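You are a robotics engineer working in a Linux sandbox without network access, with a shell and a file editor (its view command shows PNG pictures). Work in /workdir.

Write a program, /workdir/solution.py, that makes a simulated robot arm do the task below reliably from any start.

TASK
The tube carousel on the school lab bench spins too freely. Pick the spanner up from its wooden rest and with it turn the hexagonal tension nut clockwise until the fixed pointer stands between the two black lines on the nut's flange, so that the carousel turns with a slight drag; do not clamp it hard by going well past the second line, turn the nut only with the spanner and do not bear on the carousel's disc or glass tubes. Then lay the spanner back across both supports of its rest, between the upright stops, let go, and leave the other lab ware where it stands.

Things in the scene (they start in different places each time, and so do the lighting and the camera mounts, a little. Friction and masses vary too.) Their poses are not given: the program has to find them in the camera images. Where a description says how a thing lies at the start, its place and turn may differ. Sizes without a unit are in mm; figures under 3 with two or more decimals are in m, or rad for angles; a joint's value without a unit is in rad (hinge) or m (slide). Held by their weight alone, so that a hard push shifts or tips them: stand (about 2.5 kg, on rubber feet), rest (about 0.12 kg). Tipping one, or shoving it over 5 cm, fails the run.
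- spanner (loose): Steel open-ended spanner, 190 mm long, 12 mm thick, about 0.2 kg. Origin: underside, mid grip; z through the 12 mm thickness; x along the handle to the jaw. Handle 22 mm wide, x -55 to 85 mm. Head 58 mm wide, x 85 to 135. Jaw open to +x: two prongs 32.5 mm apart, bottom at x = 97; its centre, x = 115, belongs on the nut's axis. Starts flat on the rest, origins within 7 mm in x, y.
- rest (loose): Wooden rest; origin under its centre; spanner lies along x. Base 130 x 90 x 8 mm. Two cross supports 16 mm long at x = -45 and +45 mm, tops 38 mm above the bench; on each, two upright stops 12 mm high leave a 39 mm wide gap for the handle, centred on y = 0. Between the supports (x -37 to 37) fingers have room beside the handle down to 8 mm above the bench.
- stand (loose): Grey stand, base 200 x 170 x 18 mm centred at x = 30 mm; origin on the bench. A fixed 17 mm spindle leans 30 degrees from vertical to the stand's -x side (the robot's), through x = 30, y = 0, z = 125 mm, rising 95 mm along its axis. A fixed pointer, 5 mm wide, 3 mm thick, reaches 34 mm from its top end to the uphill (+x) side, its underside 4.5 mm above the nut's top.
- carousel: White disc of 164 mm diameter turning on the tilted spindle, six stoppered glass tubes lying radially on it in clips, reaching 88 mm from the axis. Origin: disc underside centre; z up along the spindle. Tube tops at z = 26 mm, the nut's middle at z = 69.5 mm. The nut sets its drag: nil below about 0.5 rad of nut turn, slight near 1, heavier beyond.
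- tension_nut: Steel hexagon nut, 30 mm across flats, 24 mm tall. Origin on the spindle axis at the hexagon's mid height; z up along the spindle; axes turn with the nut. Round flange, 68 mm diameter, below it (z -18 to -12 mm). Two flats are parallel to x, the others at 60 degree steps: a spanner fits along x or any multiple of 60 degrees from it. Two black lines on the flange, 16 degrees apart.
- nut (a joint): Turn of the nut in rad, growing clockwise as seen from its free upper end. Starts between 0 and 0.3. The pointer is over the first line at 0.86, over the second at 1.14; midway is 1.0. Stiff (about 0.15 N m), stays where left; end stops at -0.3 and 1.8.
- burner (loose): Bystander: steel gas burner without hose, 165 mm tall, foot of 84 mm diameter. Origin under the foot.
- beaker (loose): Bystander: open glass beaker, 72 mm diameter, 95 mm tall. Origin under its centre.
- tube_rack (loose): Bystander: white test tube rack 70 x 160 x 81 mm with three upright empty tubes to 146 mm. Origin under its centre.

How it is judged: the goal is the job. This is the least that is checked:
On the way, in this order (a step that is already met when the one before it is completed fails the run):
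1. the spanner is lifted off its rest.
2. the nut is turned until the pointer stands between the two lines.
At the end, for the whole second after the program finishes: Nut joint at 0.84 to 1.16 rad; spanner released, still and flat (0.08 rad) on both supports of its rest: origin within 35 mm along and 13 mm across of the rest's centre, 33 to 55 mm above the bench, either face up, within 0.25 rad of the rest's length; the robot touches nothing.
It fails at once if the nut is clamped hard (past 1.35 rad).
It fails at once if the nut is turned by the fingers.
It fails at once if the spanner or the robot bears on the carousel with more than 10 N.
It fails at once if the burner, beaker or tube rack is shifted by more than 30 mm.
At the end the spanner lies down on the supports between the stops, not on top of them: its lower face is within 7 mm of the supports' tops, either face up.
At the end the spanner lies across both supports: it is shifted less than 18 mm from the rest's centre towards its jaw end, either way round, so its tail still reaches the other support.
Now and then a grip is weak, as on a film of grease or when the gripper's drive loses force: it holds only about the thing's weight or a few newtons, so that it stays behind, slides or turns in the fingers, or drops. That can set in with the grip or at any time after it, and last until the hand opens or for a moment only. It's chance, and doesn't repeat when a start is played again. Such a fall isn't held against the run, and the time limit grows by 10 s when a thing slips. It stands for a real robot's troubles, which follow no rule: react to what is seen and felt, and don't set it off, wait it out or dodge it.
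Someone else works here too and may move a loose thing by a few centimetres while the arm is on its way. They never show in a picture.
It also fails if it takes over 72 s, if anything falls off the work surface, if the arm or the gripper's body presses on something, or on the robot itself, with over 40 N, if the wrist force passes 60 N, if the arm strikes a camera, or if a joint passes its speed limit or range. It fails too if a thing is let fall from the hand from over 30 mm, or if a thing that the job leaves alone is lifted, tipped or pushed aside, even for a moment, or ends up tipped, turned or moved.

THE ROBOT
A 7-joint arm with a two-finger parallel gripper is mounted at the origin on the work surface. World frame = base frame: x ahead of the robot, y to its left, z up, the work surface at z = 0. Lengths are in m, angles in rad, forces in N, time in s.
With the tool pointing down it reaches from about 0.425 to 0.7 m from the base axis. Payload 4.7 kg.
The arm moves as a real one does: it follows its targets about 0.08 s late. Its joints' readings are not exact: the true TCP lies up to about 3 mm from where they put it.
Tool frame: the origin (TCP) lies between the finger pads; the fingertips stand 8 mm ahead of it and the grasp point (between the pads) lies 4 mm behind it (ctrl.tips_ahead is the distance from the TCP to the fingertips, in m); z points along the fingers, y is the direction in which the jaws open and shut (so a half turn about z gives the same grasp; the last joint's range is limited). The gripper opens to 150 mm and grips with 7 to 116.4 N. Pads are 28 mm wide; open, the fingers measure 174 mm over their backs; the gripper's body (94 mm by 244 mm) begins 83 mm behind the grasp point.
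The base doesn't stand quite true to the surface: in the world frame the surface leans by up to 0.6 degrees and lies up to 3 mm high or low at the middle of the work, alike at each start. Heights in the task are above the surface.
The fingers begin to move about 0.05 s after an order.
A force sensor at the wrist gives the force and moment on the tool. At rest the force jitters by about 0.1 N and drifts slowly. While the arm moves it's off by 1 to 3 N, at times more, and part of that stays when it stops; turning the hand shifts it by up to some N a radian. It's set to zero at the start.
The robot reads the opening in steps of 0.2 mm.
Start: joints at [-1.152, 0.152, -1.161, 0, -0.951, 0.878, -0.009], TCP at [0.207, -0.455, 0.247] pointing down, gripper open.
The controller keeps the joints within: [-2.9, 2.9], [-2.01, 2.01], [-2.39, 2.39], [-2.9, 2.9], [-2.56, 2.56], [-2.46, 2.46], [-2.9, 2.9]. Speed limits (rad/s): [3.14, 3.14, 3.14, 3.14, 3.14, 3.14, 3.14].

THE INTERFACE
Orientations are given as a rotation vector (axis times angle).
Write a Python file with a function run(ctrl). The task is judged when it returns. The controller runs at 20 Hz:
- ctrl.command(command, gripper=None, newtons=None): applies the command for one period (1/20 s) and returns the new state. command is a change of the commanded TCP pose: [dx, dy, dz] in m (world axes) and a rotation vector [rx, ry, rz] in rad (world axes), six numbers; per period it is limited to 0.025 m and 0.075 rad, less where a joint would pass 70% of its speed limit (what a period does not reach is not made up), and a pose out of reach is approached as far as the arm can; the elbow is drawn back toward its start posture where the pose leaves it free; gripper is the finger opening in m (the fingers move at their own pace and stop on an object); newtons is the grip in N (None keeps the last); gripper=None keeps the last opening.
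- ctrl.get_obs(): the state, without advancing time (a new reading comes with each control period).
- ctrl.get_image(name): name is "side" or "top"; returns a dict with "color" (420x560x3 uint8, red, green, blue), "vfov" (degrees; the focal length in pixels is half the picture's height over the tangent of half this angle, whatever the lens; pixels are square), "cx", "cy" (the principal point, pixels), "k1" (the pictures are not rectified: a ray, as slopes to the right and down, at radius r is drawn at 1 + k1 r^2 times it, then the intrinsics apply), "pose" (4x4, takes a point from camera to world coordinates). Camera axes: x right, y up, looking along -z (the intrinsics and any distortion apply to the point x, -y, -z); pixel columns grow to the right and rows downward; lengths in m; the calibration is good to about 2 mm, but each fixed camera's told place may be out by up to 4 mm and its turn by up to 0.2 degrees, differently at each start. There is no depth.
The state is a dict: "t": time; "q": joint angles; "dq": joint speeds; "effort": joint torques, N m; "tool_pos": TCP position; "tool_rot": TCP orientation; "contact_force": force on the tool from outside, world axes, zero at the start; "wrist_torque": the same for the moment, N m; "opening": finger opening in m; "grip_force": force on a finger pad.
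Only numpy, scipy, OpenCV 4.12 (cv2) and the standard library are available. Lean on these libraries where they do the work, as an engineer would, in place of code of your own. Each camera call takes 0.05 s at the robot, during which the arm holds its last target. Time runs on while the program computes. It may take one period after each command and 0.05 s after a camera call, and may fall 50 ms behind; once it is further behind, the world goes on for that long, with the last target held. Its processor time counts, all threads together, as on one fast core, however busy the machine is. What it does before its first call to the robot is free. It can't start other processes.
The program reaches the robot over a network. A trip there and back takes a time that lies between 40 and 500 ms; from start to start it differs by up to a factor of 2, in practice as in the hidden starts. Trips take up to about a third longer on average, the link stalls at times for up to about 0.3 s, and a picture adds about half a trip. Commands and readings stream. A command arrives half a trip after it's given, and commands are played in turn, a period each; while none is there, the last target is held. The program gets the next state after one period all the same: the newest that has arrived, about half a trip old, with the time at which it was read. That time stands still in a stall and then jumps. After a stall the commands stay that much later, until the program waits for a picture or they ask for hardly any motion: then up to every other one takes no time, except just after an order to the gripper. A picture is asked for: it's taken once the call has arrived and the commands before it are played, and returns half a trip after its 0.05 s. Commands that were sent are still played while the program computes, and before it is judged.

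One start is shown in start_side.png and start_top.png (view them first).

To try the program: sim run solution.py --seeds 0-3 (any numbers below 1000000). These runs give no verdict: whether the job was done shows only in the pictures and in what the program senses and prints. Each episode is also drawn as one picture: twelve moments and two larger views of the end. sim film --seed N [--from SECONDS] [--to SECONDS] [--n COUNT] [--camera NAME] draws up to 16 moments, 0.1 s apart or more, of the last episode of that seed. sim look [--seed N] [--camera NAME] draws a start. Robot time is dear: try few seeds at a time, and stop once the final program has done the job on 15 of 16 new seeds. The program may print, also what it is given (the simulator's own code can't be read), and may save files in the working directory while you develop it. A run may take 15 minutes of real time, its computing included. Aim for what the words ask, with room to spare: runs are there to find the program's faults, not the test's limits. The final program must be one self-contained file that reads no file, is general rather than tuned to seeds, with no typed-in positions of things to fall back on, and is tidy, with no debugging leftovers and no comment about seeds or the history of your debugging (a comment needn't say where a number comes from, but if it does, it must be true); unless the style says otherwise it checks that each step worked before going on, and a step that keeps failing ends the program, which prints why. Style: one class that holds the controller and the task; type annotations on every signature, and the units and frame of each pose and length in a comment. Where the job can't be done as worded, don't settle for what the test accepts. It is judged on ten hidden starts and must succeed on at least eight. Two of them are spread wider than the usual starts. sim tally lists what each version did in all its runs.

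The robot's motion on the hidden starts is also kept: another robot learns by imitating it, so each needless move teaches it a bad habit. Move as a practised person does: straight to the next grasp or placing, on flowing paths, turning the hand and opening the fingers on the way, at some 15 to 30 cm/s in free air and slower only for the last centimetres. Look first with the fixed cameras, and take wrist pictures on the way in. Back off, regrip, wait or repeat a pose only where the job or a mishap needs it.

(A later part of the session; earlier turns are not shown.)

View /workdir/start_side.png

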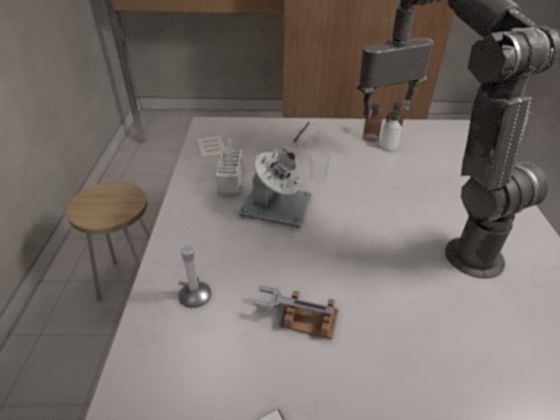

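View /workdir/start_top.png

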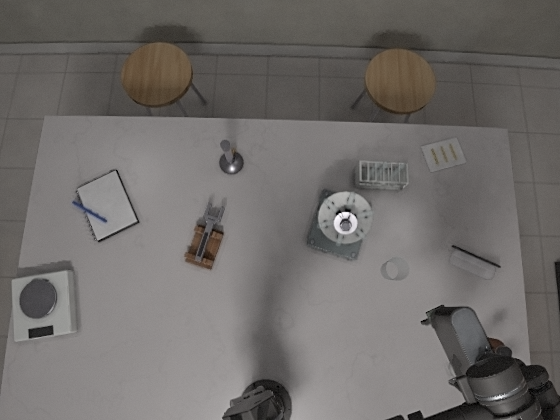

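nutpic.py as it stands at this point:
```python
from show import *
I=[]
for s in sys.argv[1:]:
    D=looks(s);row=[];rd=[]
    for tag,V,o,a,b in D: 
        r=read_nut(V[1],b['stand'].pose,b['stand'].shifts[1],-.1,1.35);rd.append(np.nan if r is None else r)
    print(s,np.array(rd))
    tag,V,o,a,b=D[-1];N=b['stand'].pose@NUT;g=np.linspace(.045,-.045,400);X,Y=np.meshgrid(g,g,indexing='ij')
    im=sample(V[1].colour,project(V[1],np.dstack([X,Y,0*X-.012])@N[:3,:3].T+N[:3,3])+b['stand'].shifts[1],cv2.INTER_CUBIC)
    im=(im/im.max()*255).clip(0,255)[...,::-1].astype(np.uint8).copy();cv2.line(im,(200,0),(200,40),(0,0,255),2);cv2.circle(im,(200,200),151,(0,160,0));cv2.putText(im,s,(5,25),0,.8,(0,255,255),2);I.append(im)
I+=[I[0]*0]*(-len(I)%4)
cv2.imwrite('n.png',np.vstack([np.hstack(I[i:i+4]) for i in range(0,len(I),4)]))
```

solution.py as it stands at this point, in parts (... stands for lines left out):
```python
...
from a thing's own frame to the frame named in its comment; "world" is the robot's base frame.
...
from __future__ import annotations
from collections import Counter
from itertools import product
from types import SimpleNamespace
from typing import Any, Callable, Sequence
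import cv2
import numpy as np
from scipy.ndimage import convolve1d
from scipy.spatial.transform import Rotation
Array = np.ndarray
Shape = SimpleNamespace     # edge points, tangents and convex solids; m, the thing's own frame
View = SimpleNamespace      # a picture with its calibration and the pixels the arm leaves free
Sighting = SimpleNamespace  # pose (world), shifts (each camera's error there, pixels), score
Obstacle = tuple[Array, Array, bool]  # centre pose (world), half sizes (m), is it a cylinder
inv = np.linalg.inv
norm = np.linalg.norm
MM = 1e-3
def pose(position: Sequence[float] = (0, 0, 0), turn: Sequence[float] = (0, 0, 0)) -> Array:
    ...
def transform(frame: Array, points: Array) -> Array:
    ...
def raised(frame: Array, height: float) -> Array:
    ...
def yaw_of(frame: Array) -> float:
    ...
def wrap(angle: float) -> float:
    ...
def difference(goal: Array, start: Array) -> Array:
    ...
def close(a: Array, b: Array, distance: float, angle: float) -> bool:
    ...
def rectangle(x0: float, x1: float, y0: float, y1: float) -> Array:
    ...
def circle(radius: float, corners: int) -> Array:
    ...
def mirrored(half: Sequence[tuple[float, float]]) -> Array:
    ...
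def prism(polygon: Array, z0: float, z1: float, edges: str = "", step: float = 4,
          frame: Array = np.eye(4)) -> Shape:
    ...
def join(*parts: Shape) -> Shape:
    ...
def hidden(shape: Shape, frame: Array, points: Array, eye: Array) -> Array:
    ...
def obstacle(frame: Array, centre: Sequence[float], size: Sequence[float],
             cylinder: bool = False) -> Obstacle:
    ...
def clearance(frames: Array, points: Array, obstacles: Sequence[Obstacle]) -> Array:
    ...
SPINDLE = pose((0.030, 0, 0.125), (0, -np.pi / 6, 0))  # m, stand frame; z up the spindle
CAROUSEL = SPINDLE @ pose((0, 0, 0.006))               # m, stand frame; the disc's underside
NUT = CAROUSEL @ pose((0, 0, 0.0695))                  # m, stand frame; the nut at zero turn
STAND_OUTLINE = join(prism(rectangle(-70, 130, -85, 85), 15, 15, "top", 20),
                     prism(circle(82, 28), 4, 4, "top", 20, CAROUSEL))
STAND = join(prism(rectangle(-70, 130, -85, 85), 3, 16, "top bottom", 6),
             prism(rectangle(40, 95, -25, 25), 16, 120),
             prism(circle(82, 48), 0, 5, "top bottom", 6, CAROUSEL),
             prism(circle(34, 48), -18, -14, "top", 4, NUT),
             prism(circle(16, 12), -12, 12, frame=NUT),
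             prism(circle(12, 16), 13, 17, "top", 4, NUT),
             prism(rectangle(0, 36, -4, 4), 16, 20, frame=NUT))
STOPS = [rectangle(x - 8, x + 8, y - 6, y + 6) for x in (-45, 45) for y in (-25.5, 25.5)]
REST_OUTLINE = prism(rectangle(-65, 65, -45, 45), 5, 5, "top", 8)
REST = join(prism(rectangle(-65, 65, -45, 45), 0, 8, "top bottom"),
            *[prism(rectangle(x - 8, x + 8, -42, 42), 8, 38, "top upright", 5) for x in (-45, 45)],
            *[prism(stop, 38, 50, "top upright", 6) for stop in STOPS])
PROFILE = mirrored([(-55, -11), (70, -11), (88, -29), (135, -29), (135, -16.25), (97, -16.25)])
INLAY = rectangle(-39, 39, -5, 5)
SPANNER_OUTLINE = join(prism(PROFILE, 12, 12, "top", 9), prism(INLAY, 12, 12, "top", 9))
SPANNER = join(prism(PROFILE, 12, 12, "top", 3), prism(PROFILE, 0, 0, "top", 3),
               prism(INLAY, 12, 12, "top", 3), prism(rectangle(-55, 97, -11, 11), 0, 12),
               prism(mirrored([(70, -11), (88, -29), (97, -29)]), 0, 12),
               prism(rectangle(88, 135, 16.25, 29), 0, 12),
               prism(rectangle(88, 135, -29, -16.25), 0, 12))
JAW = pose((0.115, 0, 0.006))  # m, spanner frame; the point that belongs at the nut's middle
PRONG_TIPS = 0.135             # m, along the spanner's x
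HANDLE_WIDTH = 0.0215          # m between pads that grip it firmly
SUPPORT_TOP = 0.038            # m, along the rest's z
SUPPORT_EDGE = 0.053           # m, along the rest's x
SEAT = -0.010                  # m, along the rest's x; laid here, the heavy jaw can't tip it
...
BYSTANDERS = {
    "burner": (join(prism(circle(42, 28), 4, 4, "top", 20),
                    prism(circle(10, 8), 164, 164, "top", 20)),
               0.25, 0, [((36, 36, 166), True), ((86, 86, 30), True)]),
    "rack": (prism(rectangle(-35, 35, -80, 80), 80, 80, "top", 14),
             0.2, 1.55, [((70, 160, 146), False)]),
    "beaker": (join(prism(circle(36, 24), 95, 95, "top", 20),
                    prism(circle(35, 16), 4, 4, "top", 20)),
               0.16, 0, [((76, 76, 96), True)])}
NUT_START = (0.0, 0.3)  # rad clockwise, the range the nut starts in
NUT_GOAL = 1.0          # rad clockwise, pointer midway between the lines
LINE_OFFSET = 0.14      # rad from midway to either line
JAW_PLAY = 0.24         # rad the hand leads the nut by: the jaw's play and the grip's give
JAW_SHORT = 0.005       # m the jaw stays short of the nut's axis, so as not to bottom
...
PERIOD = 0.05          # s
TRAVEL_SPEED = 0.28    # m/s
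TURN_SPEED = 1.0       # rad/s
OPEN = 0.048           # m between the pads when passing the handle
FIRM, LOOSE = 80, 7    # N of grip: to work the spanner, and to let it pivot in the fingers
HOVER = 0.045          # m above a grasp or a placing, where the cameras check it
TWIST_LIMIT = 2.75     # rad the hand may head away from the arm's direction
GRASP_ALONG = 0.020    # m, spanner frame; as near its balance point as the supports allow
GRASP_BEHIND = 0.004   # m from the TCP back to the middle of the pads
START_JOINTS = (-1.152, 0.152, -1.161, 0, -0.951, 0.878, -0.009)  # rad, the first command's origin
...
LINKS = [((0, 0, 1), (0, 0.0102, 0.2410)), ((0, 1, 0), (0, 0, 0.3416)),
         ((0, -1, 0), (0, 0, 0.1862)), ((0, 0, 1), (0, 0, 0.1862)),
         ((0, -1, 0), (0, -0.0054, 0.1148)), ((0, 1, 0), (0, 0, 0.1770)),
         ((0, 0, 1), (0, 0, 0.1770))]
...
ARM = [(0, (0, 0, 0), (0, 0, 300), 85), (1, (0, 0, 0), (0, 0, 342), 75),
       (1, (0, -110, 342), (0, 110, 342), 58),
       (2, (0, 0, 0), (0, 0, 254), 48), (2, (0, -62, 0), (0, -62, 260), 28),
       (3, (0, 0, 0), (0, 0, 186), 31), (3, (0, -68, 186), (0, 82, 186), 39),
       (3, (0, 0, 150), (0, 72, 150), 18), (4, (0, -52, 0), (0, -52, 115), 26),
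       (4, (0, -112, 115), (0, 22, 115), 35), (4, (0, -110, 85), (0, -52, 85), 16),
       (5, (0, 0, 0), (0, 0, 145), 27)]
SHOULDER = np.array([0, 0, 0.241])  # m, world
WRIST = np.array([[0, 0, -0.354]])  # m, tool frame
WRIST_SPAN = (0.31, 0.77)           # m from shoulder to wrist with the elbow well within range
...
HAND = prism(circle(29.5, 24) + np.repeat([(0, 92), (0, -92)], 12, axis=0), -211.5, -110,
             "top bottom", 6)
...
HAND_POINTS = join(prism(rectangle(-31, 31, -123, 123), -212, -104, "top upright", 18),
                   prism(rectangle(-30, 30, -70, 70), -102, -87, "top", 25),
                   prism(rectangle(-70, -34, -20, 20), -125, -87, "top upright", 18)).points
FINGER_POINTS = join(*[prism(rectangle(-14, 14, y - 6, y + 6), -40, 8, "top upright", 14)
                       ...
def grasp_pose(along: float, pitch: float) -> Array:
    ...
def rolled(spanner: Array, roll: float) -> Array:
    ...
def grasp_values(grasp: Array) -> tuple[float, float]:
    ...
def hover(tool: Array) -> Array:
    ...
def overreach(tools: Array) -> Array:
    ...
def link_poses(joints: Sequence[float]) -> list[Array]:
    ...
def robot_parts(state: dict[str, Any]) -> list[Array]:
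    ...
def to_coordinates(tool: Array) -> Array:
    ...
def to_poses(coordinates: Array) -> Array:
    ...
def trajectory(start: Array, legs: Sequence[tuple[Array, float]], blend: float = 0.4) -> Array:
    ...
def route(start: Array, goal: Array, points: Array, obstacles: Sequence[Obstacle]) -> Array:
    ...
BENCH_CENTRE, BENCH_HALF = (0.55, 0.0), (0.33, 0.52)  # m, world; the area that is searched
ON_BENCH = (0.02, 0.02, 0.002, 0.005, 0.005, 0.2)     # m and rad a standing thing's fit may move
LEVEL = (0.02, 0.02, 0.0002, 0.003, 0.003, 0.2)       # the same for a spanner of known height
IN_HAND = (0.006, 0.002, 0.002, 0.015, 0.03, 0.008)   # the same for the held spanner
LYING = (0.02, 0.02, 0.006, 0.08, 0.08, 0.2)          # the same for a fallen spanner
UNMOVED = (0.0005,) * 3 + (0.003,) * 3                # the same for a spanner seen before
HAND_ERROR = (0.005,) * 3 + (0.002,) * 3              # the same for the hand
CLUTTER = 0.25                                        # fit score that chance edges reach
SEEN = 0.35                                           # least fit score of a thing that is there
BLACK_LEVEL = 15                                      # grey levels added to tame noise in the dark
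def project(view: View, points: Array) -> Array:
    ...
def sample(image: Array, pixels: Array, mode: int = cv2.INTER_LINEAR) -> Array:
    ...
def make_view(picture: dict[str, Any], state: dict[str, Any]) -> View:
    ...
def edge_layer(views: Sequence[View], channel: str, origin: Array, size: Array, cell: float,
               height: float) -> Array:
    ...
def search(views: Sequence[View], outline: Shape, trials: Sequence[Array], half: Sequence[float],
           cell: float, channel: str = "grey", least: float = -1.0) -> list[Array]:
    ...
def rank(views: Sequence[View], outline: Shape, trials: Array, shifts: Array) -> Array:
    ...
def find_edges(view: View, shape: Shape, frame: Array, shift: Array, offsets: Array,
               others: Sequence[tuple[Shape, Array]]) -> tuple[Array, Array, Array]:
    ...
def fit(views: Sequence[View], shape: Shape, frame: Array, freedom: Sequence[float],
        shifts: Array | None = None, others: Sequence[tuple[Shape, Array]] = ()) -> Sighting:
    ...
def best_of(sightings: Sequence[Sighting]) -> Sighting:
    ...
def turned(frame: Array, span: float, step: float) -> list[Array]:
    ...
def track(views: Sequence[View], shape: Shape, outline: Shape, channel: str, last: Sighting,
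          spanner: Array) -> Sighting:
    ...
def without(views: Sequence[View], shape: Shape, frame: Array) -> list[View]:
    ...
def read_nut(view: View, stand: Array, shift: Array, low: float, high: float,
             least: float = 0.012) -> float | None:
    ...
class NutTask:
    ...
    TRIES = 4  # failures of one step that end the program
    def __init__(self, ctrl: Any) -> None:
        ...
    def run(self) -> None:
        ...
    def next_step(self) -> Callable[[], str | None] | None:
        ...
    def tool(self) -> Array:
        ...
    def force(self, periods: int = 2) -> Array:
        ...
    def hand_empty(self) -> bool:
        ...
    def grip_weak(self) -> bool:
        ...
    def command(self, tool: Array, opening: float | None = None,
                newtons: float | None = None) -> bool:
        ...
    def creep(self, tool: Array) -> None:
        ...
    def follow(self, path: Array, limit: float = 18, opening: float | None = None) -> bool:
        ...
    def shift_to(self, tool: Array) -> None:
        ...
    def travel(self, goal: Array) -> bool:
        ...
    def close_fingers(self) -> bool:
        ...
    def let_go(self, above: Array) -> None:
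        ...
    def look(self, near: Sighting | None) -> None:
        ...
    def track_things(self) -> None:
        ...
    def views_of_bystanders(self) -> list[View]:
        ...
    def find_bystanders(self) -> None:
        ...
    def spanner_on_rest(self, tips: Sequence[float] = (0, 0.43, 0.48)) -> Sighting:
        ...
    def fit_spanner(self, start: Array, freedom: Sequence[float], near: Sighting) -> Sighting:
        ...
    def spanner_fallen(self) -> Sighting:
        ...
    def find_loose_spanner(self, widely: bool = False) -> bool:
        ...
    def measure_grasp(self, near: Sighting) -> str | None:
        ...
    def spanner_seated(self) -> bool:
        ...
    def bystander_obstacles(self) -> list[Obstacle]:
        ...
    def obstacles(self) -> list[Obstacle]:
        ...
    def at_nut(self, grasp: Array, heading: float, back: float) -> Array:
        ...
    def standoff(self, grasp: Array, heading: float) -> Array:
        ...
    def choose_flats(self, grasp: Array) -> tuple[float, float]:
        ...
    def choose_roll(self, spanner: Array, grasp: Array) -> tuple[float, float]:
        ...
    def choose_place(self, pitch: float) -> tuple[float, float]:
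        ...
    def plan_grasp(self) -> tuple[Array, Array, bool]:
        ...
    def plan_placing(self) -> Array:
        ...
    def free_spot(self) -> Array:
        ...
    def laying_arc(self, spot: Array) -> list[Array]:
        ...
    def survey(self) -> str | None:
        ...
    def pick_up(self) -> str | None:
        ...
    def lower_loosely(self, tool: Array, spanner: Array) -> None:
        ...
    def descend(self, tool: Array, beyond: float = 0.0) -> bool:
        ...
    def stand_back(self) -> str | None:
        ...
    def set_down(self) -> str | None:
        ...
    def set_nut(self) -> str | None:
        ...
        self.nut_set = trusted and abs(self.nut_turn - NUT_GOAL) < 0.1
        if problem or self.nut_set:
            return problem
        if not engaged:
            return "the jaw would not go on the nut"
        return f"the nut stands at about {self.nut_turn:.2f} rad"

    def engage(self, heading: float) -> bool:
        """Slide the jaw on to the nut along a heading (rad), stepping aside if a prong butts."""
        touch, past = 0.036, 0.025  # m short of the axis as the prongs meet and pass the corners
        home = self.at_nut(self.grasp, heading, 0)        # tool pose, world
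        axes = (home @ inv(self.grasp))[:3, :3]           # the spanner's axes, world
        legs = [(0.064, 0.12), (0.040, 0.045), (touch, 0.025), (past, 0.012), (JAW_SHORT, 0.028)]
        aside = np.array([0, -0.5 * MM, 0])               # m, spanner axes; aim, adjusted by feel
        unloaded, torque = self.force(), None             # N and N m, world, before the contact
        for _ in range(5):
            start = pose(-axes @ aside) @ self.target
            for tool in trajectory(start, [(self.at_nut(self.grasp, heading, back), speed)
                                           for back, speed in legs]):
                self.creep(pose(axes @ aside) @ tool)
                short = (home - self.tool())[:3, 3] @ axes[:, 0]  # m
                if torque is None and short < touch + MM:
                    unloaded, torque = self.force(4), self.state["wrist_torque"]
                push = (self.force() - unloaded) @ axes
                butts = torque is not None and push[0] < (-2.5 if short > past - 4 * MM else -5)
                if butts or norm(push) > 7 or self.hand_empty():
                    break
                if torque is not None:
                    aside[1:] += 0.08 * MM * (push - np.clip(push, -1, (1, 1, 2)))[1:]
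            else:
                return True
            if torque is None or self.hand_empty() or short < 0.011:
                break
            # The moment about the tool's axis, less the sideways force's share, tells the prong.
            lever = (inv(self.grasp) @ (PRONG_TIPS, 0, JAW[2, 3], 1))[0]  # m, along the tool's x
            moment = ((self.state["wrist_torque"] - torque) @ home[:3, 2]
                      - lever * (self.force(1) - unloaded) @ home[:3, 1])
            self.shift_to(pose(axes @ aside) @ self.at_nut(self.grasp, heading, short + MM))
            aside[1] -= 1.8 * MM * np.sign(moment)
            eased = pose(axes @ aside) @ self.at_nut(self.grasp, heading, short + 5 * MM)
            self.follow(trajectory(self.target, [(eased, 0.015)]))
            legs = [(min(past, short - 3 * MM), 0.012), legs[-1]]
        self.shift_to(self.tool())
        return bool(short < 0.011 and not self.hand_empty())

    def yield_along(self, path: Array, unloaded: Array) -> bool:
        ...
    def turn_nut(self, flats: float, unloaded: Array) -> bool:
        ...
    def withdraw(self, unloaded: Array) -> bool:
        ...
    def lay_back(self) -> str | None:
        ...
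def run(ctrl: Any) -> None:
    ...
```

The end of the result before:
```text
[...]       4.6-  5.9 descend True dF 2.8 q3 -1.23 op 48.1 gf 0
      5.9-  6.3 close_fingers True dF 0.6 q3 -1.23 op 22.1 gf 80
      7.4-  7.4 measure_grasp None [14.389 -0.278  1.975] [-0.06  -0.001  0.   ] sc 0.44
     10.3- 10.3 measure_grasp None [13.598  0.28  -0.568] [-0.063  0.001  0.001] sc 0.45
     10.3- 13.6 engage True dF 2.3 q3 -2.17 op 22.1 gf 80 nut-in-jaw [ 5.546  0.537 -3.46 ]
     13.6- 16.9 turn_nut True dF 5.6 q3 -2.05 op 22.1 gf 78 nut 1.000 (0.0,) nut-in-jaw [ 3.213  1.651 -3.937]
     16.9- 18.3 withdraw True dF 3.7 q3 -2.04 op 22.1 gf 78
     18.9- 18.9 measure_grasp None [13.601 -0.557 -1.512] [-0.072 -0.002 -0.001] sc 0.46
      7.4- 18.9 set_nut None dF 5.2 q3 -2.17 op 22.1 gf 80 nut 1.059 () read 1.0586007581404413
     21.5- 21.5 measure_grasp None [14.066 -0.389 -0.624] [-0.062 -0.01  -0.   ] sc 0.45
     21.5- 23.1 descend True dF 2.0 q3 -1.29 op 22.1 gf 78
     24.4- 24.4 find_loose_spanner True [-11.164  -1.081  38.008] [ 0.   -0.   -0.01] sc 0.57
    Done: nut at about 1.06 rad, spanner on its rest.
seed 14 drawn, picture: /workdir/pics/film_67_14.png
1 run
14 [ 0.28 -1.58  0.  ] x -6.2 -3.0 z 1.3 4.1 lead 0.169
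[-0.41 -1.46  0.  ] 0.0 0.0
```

```bash
cd /workdir; python3 nutpic.py 14 18 22 23 24 25 26 27; sim run solution.py --seeds 100-107 | tee final1.txt
```

View /workdir/n.png

```text
14 [0.224 0.227 0.228 0.223 1.059 1.07  1.073]
18 [0.322 0.322 0.323 0.319   nan   nan   nan   nan 0.995   nan   nan]
22 [0.199 0.201 0.199 0.206 0.975 0.975 0.973]
23 [0.297 0.299 0.3   0.292   nan   nan   nan]
24 [0.003 0.02  0.018 0.016 0.962 0.964 0.963]
25 [0.183 0.179 0.18  0.183 0.98  0.973 0.967]
26 [0.327 0.318 0.323 0.328 0.999 0.997 0.996]
27 [0.258 0.261 0.255 0.254 0.955 0.952 0.951]
seed 100: ran (24.32 s, 1.27 s of it while the program computed)
  peaks (forces smoothed over 0.04 s; joint_speed as a share of its limit): {'wrist_N': 15.95, 'joint_speed': 0.38}
  printed:
    Done: nut at about 0.97 rad, spanner on its rest.
seed 101: ran (24.8 s, 1.33 s of it while the program computed)
  peaks (forces smoothed over 0.04 s; joint_speed as a share of its limit): {'wrist_N': 15.41, 'joint_speed': 0.45}
  printed:
    Done: nut at about 0.99 rad, spanner on its rest.
seed 102: ran (27.23 s, 1.28 s of it while the program computed)
  peaks (forces smoothed over 0.04 s; joint_speed as a share of its limit): {'wrist_N': 14.69, 'joint_speed': 0.57}
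  printed:
    Done: nut at about 0.97 rad, spanner on its rest.
seed 103: ran (25.56 s, 1.28 s of it while the program computed)
  peaks (forces smoothed over 0.04 s; joint_speed as a share of its limit): {'wrist_N': 9.23, 'joint_speed': 0.49}
  printed:
    Done: nut at about 1.01 rad, spanner on its rest.
seed 104: ran (24.21 s, 1.32 s of it while the program computed)
  peaks (forces smoothed over 0.04 s; joint_speed as a share of its limit): {'wrist_N': 11.25, 'joint_speed': 0.27}
  printed:
    Done: nut at about 0.99 rad, spanner on its rest.
seed 105: ran (26.27 s, 1.48 s of it while the program computed)
  peaks (forces smoothed over 0.04 s; joint_speed as a share of its limit): {'wrist_N': 18.21, 'joint_speed': 0.44}
  printed:
    Done: nut at about 0.93 rad, spanner on its rest.
seed 106: ran (25.47 s, 1.27 s of it while the program computed)
  peaks (forces smoothed over 0.04 s; joint_speed as a share of its limit): {'wrist_N': 14.78, 'joint_speed': 0.48}
  printed:
    Done: nut at about 0.99 rad, spanner on its rest.
seed 107: ran (25.57 s, 1.37 s of it while the program computed)
  peaks (forces smoothed over 0.04 s; joint_speed as a share of its limit): {'wrist_N': 11.36, 'joint_speed': 0.68}
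  printed:
    Done: nut at about 0.94 rad, spanner on its rest.
seed 100 drawn, picture: /workdir/pics/film_75_100.png
seed 101 drawn, picture: /workdir/pics/film_75_101.png
seed 102 drawn, picture: /workdir/pics/film_75_102.png
seed 103 drawn, picture: /workdir/pics/film_75_103.png
seed 104 drawn, picture: /workdir/pics/film_75_104.png
seed 105 drawn, picture: /workdir/pics/film_75_105.png
seed 106 drawn, picture: /workdir/pics/film_75_106.png
seed 107 drawn, picture: /workdir/pics/film_75_107.png
8 run
```

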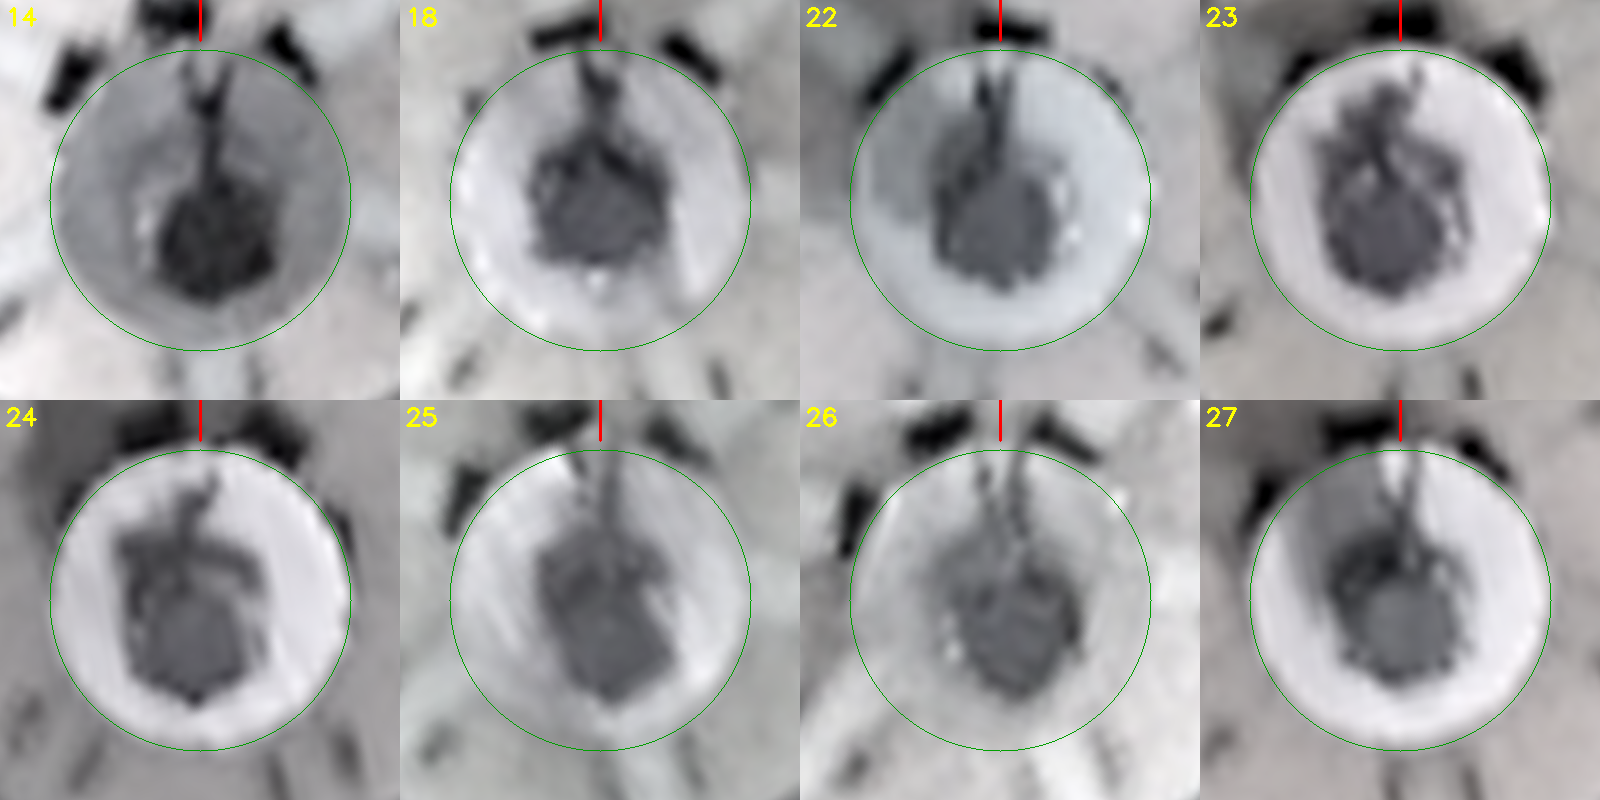

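```bash
cd /workdir && md5sum solution.py && sim run solution.py --seeds 108-115 2>&1 | tee final2.txt; sim tally
```

```text
1af13f215baffe221997eb5b65cc2132  solution.py
seed 108: ran (32.76 s, 1.27 s of it while the program computed)
  peaks (forces smoothed over 0.04 s; joint_speed as a share of its limit): {'wrist_N': 8.78, 'joint_speed': 0.33}
  printed:
    Done: nut at about 1.00 rad, spanner on its rest.
seed 109: ran (24.48 s, 1.29 s of it while the program computed)
  peaks (forces smoothed over 0.04 s; joint_speed as a share of its limit): {'wrist_N': 9.6, 'joint_speed': 0.32}
  printed:
    Done: nut at about 1.02 rad, spanner on its rest.
seed 110: ran (24.12 s, 1.3 s of it while the program computed)
  peaks (forces smoothed over 0.04 s; joint_speed as a share of its limit): {'wrist_N': 7.68, 'joint_speed': 0.48}
  printed:
    Done: nut at about 1.00 rad, spanner on its rest.
seed 111: ran (25.17 s, 1.32 s of it while the program computed)
  peaks (forces smoothed over 0.04 s; joint_speed as a share of its limit): {'wrist_N': 11.55, 'joint_speed': 0.38}
  printed:
    Done: nut at about 0.97 rad, spanner on its rest.
seed 112: ran (26.23 s, 1.29 s of it while the program computed)
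  peaks (forces smoothed over 0.04 s; joint_speed as a share of its limit): {'wrist_N': 9.72, 'joint_speed': 0.41}
  printed:
    Done: nut at about 0.95 rad, spanner on its rest.
seed 113: ran (25.22 s, 1.35 s of it while the program computed)
  peaks (forces smoothed over 0.04 s; joint_speed as a share of its limit): {'wrist_N': 9.43, 'joint_speed': 0.48}
  printed:
    Done: nut at about 0.99 rad, spanner on its rest.
seed 114: ran (26.61 s, 1.25 s of it while the program computed)
  peaks (forces smoothed over 0.04 s; joint_speed as a share of its limit): {'wrist_N': 7.85, 'joint_speed': 0.39}
  printed:
    Done: nut at about 1.00 rad, spanner on its rest.
seed 115: ran (26.03 s, 1.86 s of it while the program computed)
  peaks (forces smoothed over 0.04 s; joint_speed as a share of its limit): {'wrist_N': 12.16, 'joint_speed': 0.39}
  printed:
    Done: nut at about 0.96 rad, spanner on its rest.
seed 108 drawn, picture: /workdir/pics/film_83_108.png
seed 109 drawn, picture: /workdir/pics/film_83_109.png
seed 110 drawn, picture: /workdir/pics/film_83_110.png
seed 111 drawn, picture: /workdir/pics/film_83_111.png
seed 112 drawn, picture: /workdir/pics/film_83_112.png
seed 113 drawn, picture: /workdir/pics/film_83_113.png
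seed 114 drawn, picture: /workdir/pics/film_83_114.png
seed 115 drawn, picture: /workdir/pics/film_83_115.png
8 run
versions 1-6: 38 runs
version 7, dev.py: 4 runs, on seeds 2-5; peak wrist force 20 N, highest fall 0 mm, largest shift of a thing to be left alone 0 mm
version 8, dev.py: 7 runs, on seeds 3,6-11; peak wrist force 21 N, highest fall 0 mm, largest shift of a thing to be left alone 0 mm
version 9, dev.py: 5 runs, on seeds 11-15; peak wrist force 19 N, highest fall 1 mm, largest shift of a thing to be left alone 0 mm
version 10, dev.py: 1 runs, on seeds 16; peak wrist force 24 N, highest fall 4 mm, largest shift of a thing to be left alone 0 mm
version 11, dev.py: 1 runs, on seeds 17; peak wrist force 23 N, highest fall 168 mm, largest shift of a thing to be left alone 0 mm
version 12, dev.py: 1 runs, on seeds 18; peak wrist force 18 N, highest fall 116 mm, largest shift of a thing to be left alone 0 mm
version 13, dev.py: 1 runs, on seeds 19; peak wrist force 22 N, highest fall 3 mm, largest shift of a thing to be left alone 0 mm
version 14, dev.py: 1 runs, on seeds 20; peak wrist force 12 N, highest fall 0 mm, largest shift of a thing to be left alone 0 mm
version 15, dev.py: 1 runs, on seeds 21; peak wrist force 22 N, highest fall 0 mm, largest shift of a thing to be left alone 0 mm
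version 16, dev.py: 6 runs, on seeds 22-27; peak wrist force 16 N, highest fall 0 mm, largest shift of a thing to be left alone 0 mm
version 17, dev.py: 1 runs, on seeds 14; peak wrist force 8 N, highest fall 0 mm, largest shift of a thing to be left alone 0 mm
version 18, solution.py as it stands: 16 runs, on seeds 100-115; peak wrist force 18 N, highest fall 0 mm, largest shift of a thing to be left alone 0 mm
```

View /workdir/pics/film_83_108.png

```bash
cd /workdir && grep Done final1.txt; python3 -c "
import cv2;print(cv2.imread('pics/film_83_108.png').shape)"; ls pics/film_75_*; grep -n "def run" -A45 solution.py | head -120
```

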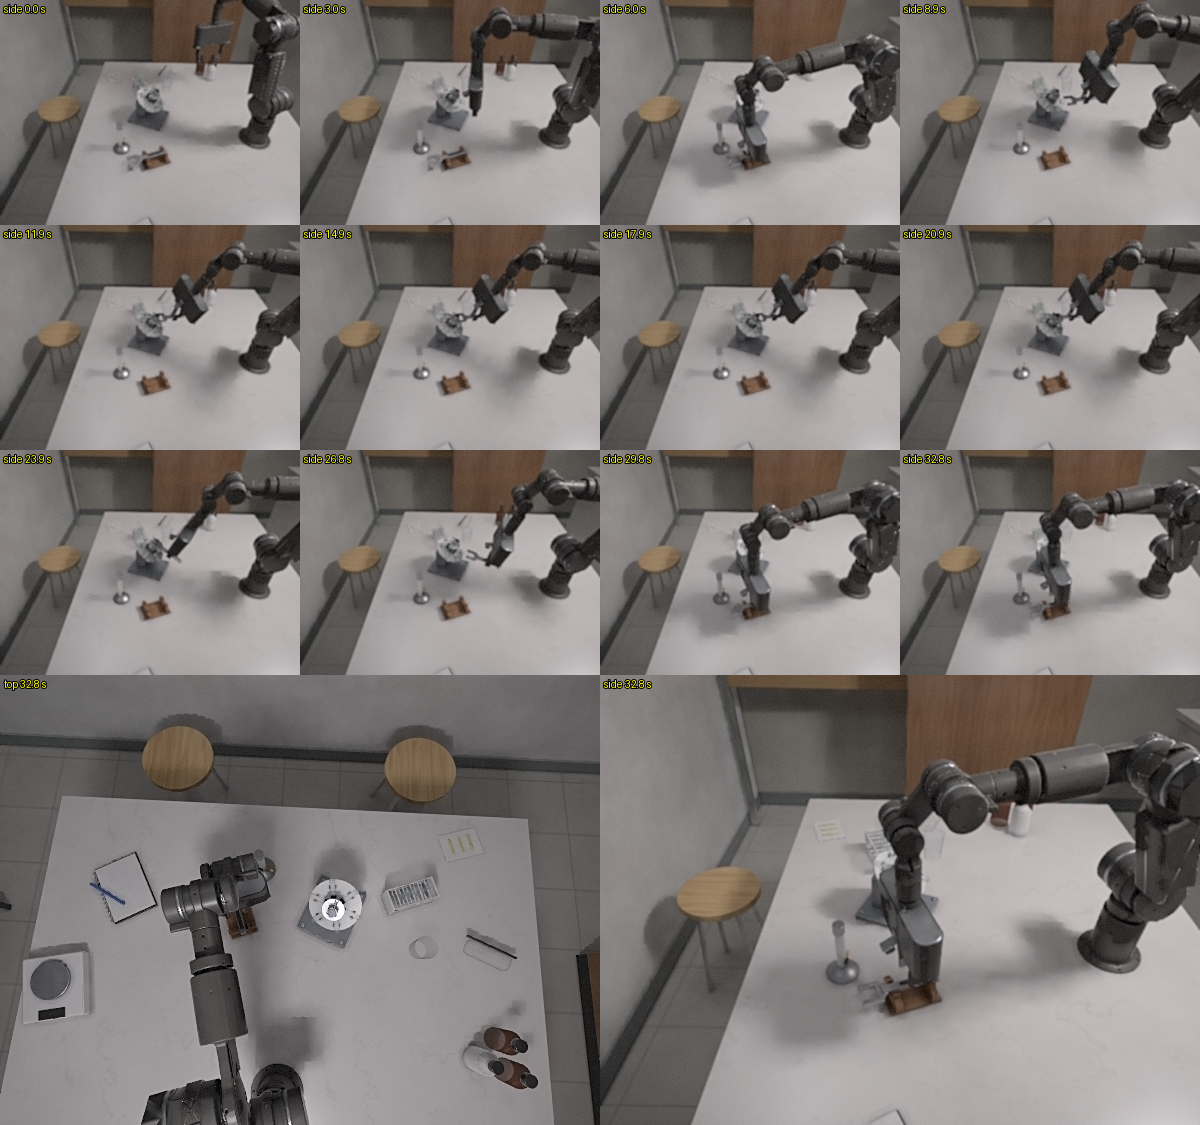

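```text
    Done: nut at about 0.97 rad, spanner on its rest.
    Done: nut at about 0.99 rad, spanner on its rest.
    Done: nut at about 0.97 rad, spanner on its rest.
    Done: nut at about 1.01 rad, spanner on its rest.
    Done: nut at about 0.99 rad, spanner on its rest.
    Done: nut at about 0.93 rad, spanner on its rest.
    Done: nut at about 0.99 rad, spanner on its rest.
    Done: nut at about 0.94 rad, spanner on its rest.
(1125, 1200, 3)
pics/film_75_100.png
pics/film_75_101.png
pics/film_75_102.png
pics/film_75_103.png
pics/film_75_104.png
pics/film_75_105.png
pics/film_75_106.png
pics/film_75_107.png
630:    def run(self) -> None:
631-        """Take whichever step the state of the job calls for, until it is done."""
632-        failures: Counter[str] = Counter()
633-        while step := self.next_step():
634-            problem = step()
635-            if problem:
636-                failures[step.__name__] += 1
637-                print(f"{step.__name__}: {problem}")
638-                if failures[step.__name__] >= self.TRIES:
639-                    if step == self.set_nut and not self.slipped:
640-                        self.lay_back()
641-                    raise RuntimeError(f"{step.__name__} failed {self.TRIES} times: {problem}")
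642-        print(f"Done: nut at about {self.nut_turn:.2f} rad, spanner on its rest.")
643-
644-    def next_step(self) -> Callable[[], str | None] | None:
645-        """The step to take now, or None when the job is done."""
646-        if self.spanner is None:
647-            return self.survey
648-        if self.lost:
649-            return self.stand_back
650-        if self.grasp is None:
651-            return None if self.nut_set and self.spanner_seated() else self.pick_up
652-        if self.slipped:
653-            return self.set_down
654-        return self.lay_back if self.nut_set else self.set_nut
655-
656-    # ------------------------------------------------------------ moving and feeling
657-
658-    def tool(self) -> Array:
659-        """The measured tool pose, world, corrected to agree with the cameras."""
660-        return pose(self.state["tool_pos"] + self.bias, self.state["tool_rot"])
661-
662-    def force(self, periods: int = 2) -> Array:
663-        """The wrist force (N, world axes) averaged over the last periods."""
664-        return np.mean(self.forces[-periods:], axis=0)
665-
666-    def hand_empty(self) -> bool:
667-        """Whether the fingers have shut further than the spanner would let them."""
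668-        return self.state["opening"] < 0.008
669-
670-    def grip_weak(self) -> bool:
671-        """Whether the pads press far less than ordered."""
672-        return self.state["grip_force"] < FIRM / 2
673-
674-    def command(self, tool: Array, opening: float | None = None,
675-                newtons: float | None = None) -> bool:
--
1245:def run(ctrl: Any) -> None:
1246-    """Do the job with the given controller."""
1247-    cv2.setNumThreads(1)
1248-    try:
1249-        NutTask(ctrl).run()
1250-    except RuntimeError as reason:
1251-        print(f"Stopped: {reason}.")
```

```bash
cd /workdir && sim film --seed 108 --from 10 --to 25 --n 16 --camera top; grep -n "def engage" -A75 solution.py; python3 -c "
import cv2,numpy as np
fs=[f'pics/film_75_{s}.png' for s in range(100,108)]+[f'pics/film_83_{s}.png' for s in range(108,116)]
t=[]
for f in fs:
    im=cv2.imread(f)[675+130:675+430,600+110:600+510].copy()
    cv2.putText(im,f[-7:-4],(5,20),0,.7,(0,0,255),2);t.append(im)
cv2.imwrite('ends.png',np.vstack([np.hstack(t[i:i+4]) for i in range(0,16,4)]))"
```

View /workdir/ends.png

```text
picture: /workdir/pics/part_2_108.png
1141:    def engage(self, heading: float) -> bool:
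1142-        """Slide the jaw on to the nut along a heading (rad), stepping aside if a prong butts."""
1143-        touch, past = 0.036, 0.025  # m short of the axis as the prongs meet and pass the corners
1144-        home = self.at_nut(self.grasp, heading, 0)        # tool pose, world
1145-        axes = (home @ inv(self.grasp))[:3, :3]           # the spanner's axes, world
1146-        legs = [(0.064, 0.12), (0.040, 0.045), (touch, 0.025), (past, 0.012), (JAW_SHORT, 0.028)]
1147-        aside = np.array([0, -0.5 * MM, 0])               # m, spanner axes; aim, adjusted by feel
1148-        unloaded, torque = self.force(), None             # N and N m, world, before the contact
1149-        for _ in range(5):
1150-            start = pose(-axes @ aside) @ self.target
1151-            for tool in trajectory(start, [(self.at_nut(self.grasp, heading, back), speed)
1152-                                           for back, speed in legs]):
1153-                self.creep(pose(axes @ aside) @ tool)
1154-                short = (home - self.tool())[:3, 3] @ axes[:, 0]  # m
1155-                if torque is None and short < touch + MM:
1156-                    unloaded, torque = self.force(4), self.state["wrist_torque"]
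1157-                push = (self.force() - unloaded) @ axes
1158-                butts = torque is not None and push[0] < (-2.5 if short > past - 4 * MM else -5)
1159-                if butts or norm(push) > 7 or self.hand_empty():
1160-                    break
1161-                if torque is not None:
1162-                    aside[1:] += 0.08 * MM * (push - np.clip(push, -1, (1, 1, 2)))[1:]
1163-            else:
1164-                return True
1165-            if torque is None or self.hand_empty() or short < 0.011:
1166-                break
1167-            # The moment about the tool's axis, less the sideways force's share, tells the prong.
1168-            lever = (inv(self.grasp) @ (PRONG_TIPS, 0, JAW[2, 3], 1))[0]  # m, along the tool's x
1169-            moment = ((self.state["wrist_torque"] - torque) @ home[:3, 2]
1170-                      - lever * (self.force(1) - unloaded) @ home[:3, 1])
1171-            self.shift_to(pose(axes @ aside) @ self.at_nut(self.grasp, heading, short + MM))
1172-            aside[1] -= 1.8 * MM * np.sign(moment)
1173-            eased = pose(axes @ aside) @ self.at_nut(self.grasp, heading, short + 5 * MM)
1174-            self.follow(trajectory(self.target, [(eased, 0.015)]))
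1175-            legs = [(min(past, short - 3 * MM), 0.012), legs[-1]]
1176-        self.shift_to(self.tool())
1177-        return bool(short < 0.011 and not self.hand_empty())
1178-
1179-    def yield_along(self, path: Array, unloaded: Array) -> bool:
1180-        """Follow world tool poses, giving way to force beyond the unloaded one (N, world)."""
1181-        give, most = np.zeros(3), np.array([1.5, 5, 1.5]) * MM  # m, spanner axes
1182-        for tool in path:
1183-            axes = (tool @ inv(self.grasp))[:3, :3]  # the spanner's axes, world
1184-            self.creep(pose(axes @ give) @ tool)
1185-            push = (self.force() - unloaded) @ axes
1186-            if self.hand_empty() or norm(push) > 14:
1187-                self.shift_to(self.tool())
1188-                return False
1189-            self.spanner = self.tool() @ inv(self.grasp)
1190-            give = np.clip(give + 0.07 * MM * (push - np.clip(push, -1.2, 1.2)), -most, most)
1191-        return True
1192-
1193-    def turn_nut(self, flats: float, unloaded: Array) -> bool:
1194-        """Swing the engaged spanner until the nut is at its goal, then square it on the flats.
1195-
1196-        flats is their heading (rad) at zero turn, unloaded the wrist force in free air (N, world).
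1197-        """
1198-        nut = self.stand.pose @ NUT  # world
1199-        way = np.sign(NUT_GOAL - self.nut_turn)
1200-        jaw = self.target @ inv(self.grasp) @ JAW  # world
1201-        centre = jaw[:3, 3] + JAW_SHORT * jaw[:3, 0]  # m, world
1202-        start, end = yaw_of(inv(nut) @ jaw), flats - NUT_GOAL - way * JAW_PLAY
1203-        headings = [*np.linspace(start, end + way * 0.06, 24)[1:], end, end + way * 0.015,
1204-                    flats - NUT_GOAL]
1205-        speeds = [0.06] * 23 + [0.025, 0.008, 0.045]  # m/s at the TCP
1206-        legs = [(pose(centre, nut[:3, 2] * (heading - start)) @ pose(-centre) @ self.target, speed)
1207-                for heading, speed in zip(headings, speeds)]
1208-        done = self.yield_along(trajectory(self.target, legs), unloaded)
1209-        square = flats - yaw_of(inv(nut) @ self.spanner)
1210-        self.nut_turn = NUT_GOAL if done else float(np.clip(self.nut_turn, square - JAW_PLAY,
1211-                                                            square + JAW_PLAY))
1212-        return done
1213-
1214-    def withdraw(self, unloaded: Array) -> bool:
1215-        """Draw the jaw off the nut to the standoff; unloaded is the free-air force (N, world)."""
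1216-        nut = self.stand.pose @ NUT                           # at zero turn, world
```

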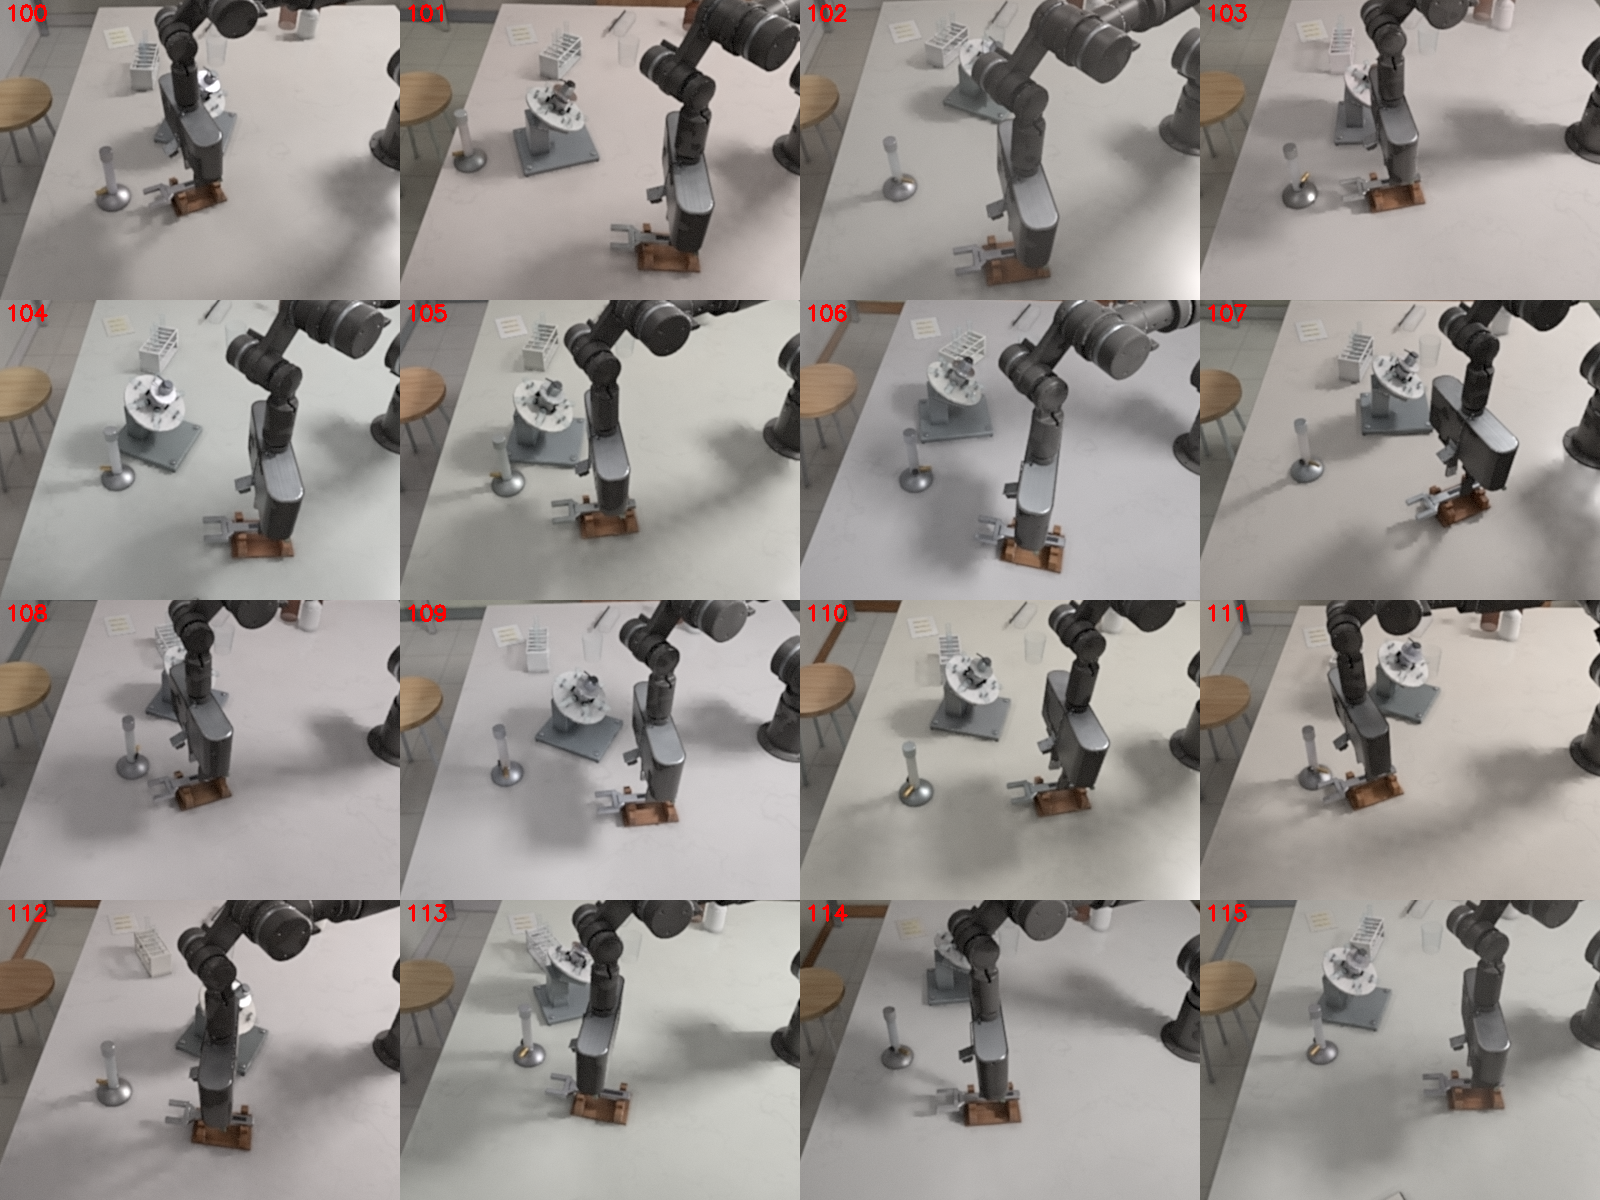

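View /workdir/pics/part_2_108.png

```bash
cd /workdir && md5sum solution.py && sim tally --help 2>&1 | head -20
```

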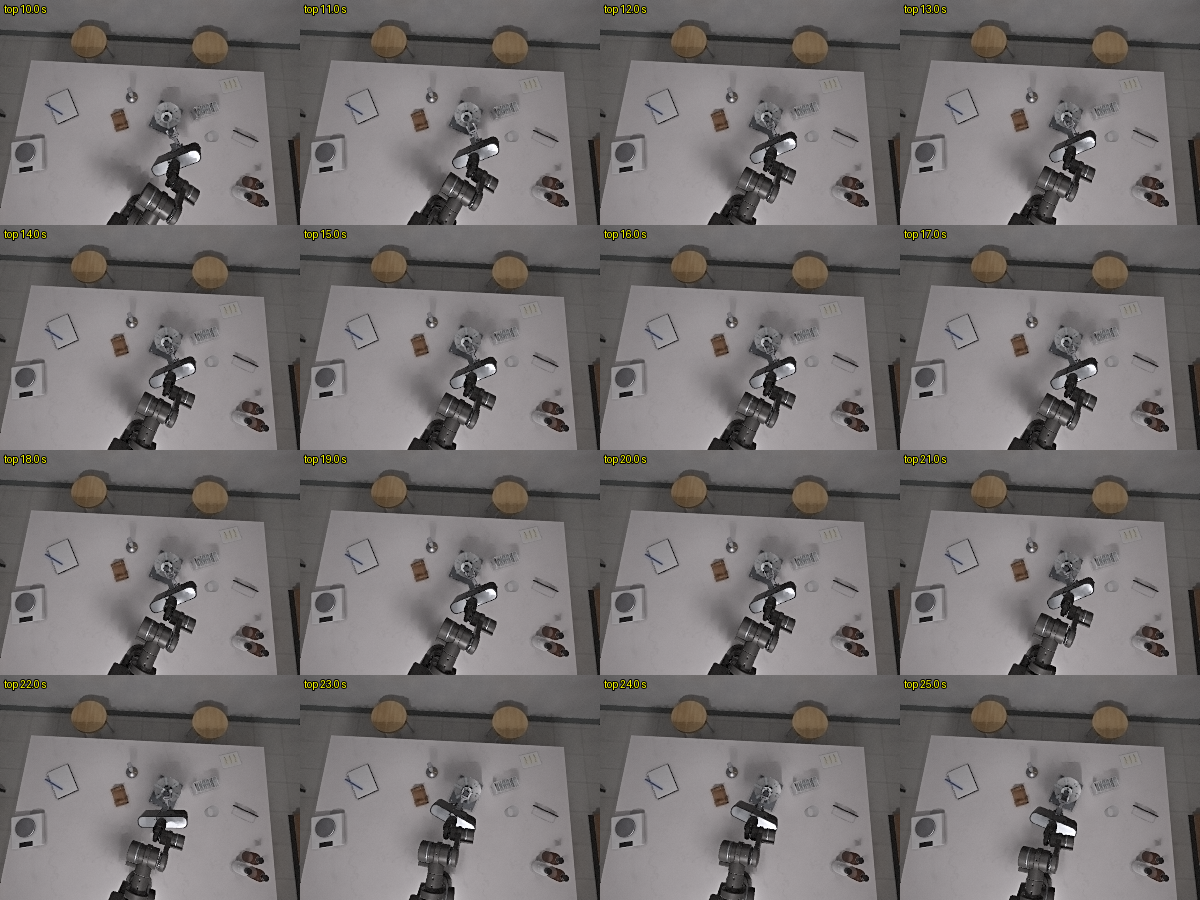

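```text
1af13f215baffe221997eb5b65cc2132  solution.py
usage: sim tally [-h] [program]

positional arguments:
  program

options:
  -h, --help  show this help message and exit
```

```bash
cd /workdir && python3 -c "
import cv2,numpy as np
t=[]
for s in (108,110,114):
    im=cv2.imread(f'pics/film_83_{s}.png')[675+170:675+300,260:390]
    im=cv2.resize(im,None,fx=5,fy=5,interpolation=cv2.INTER_CUBIC)
    cv2.putText(im,str(s),(5,25),0,.9,(0,0,255),2);t.append(im)
cv2.imwrite('three.png',np.hstack(t))"
```

View /workdir/three.png

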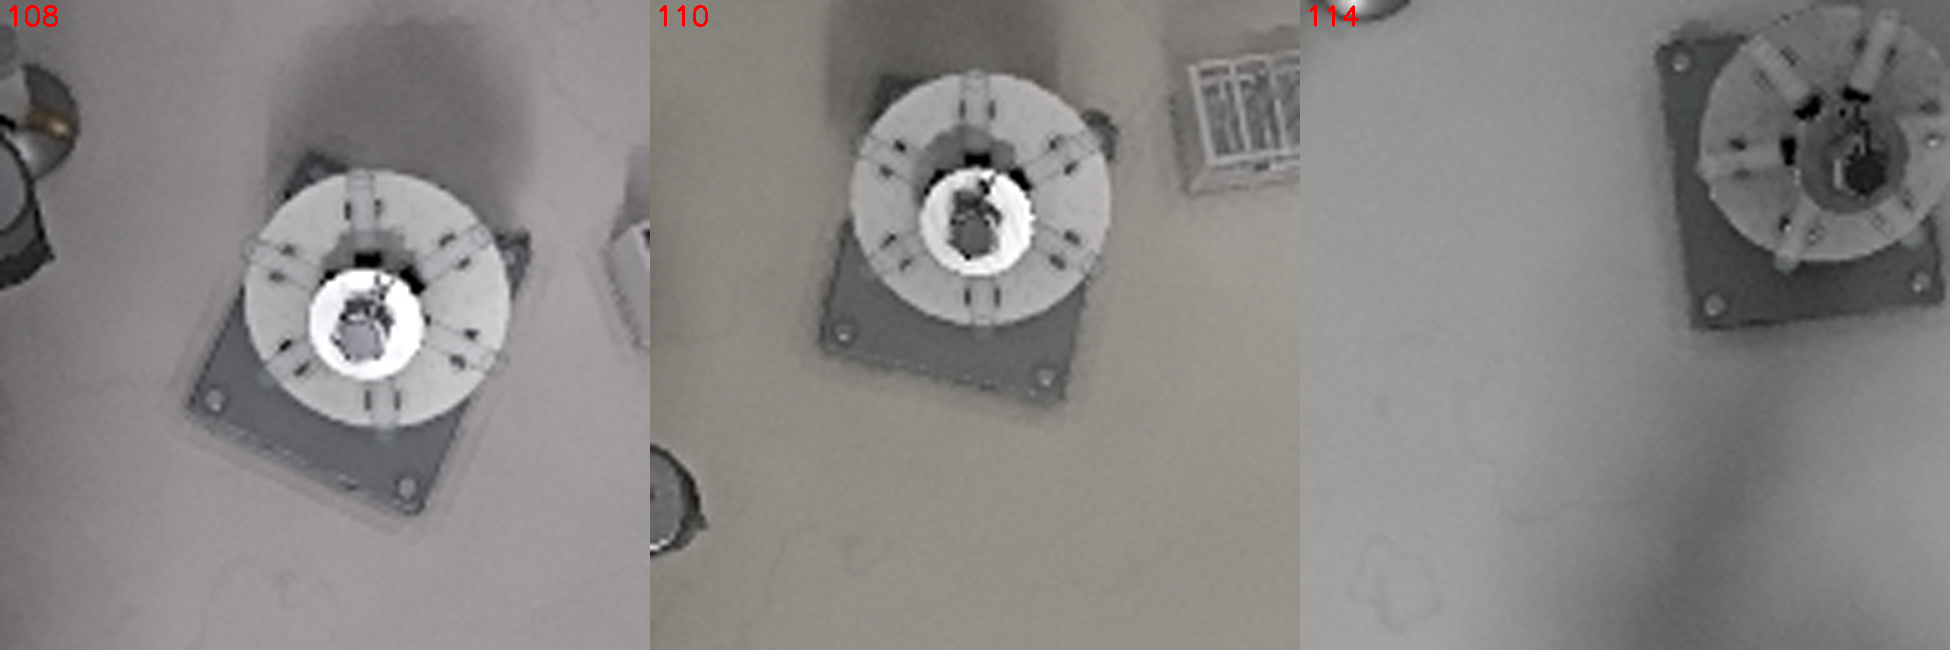

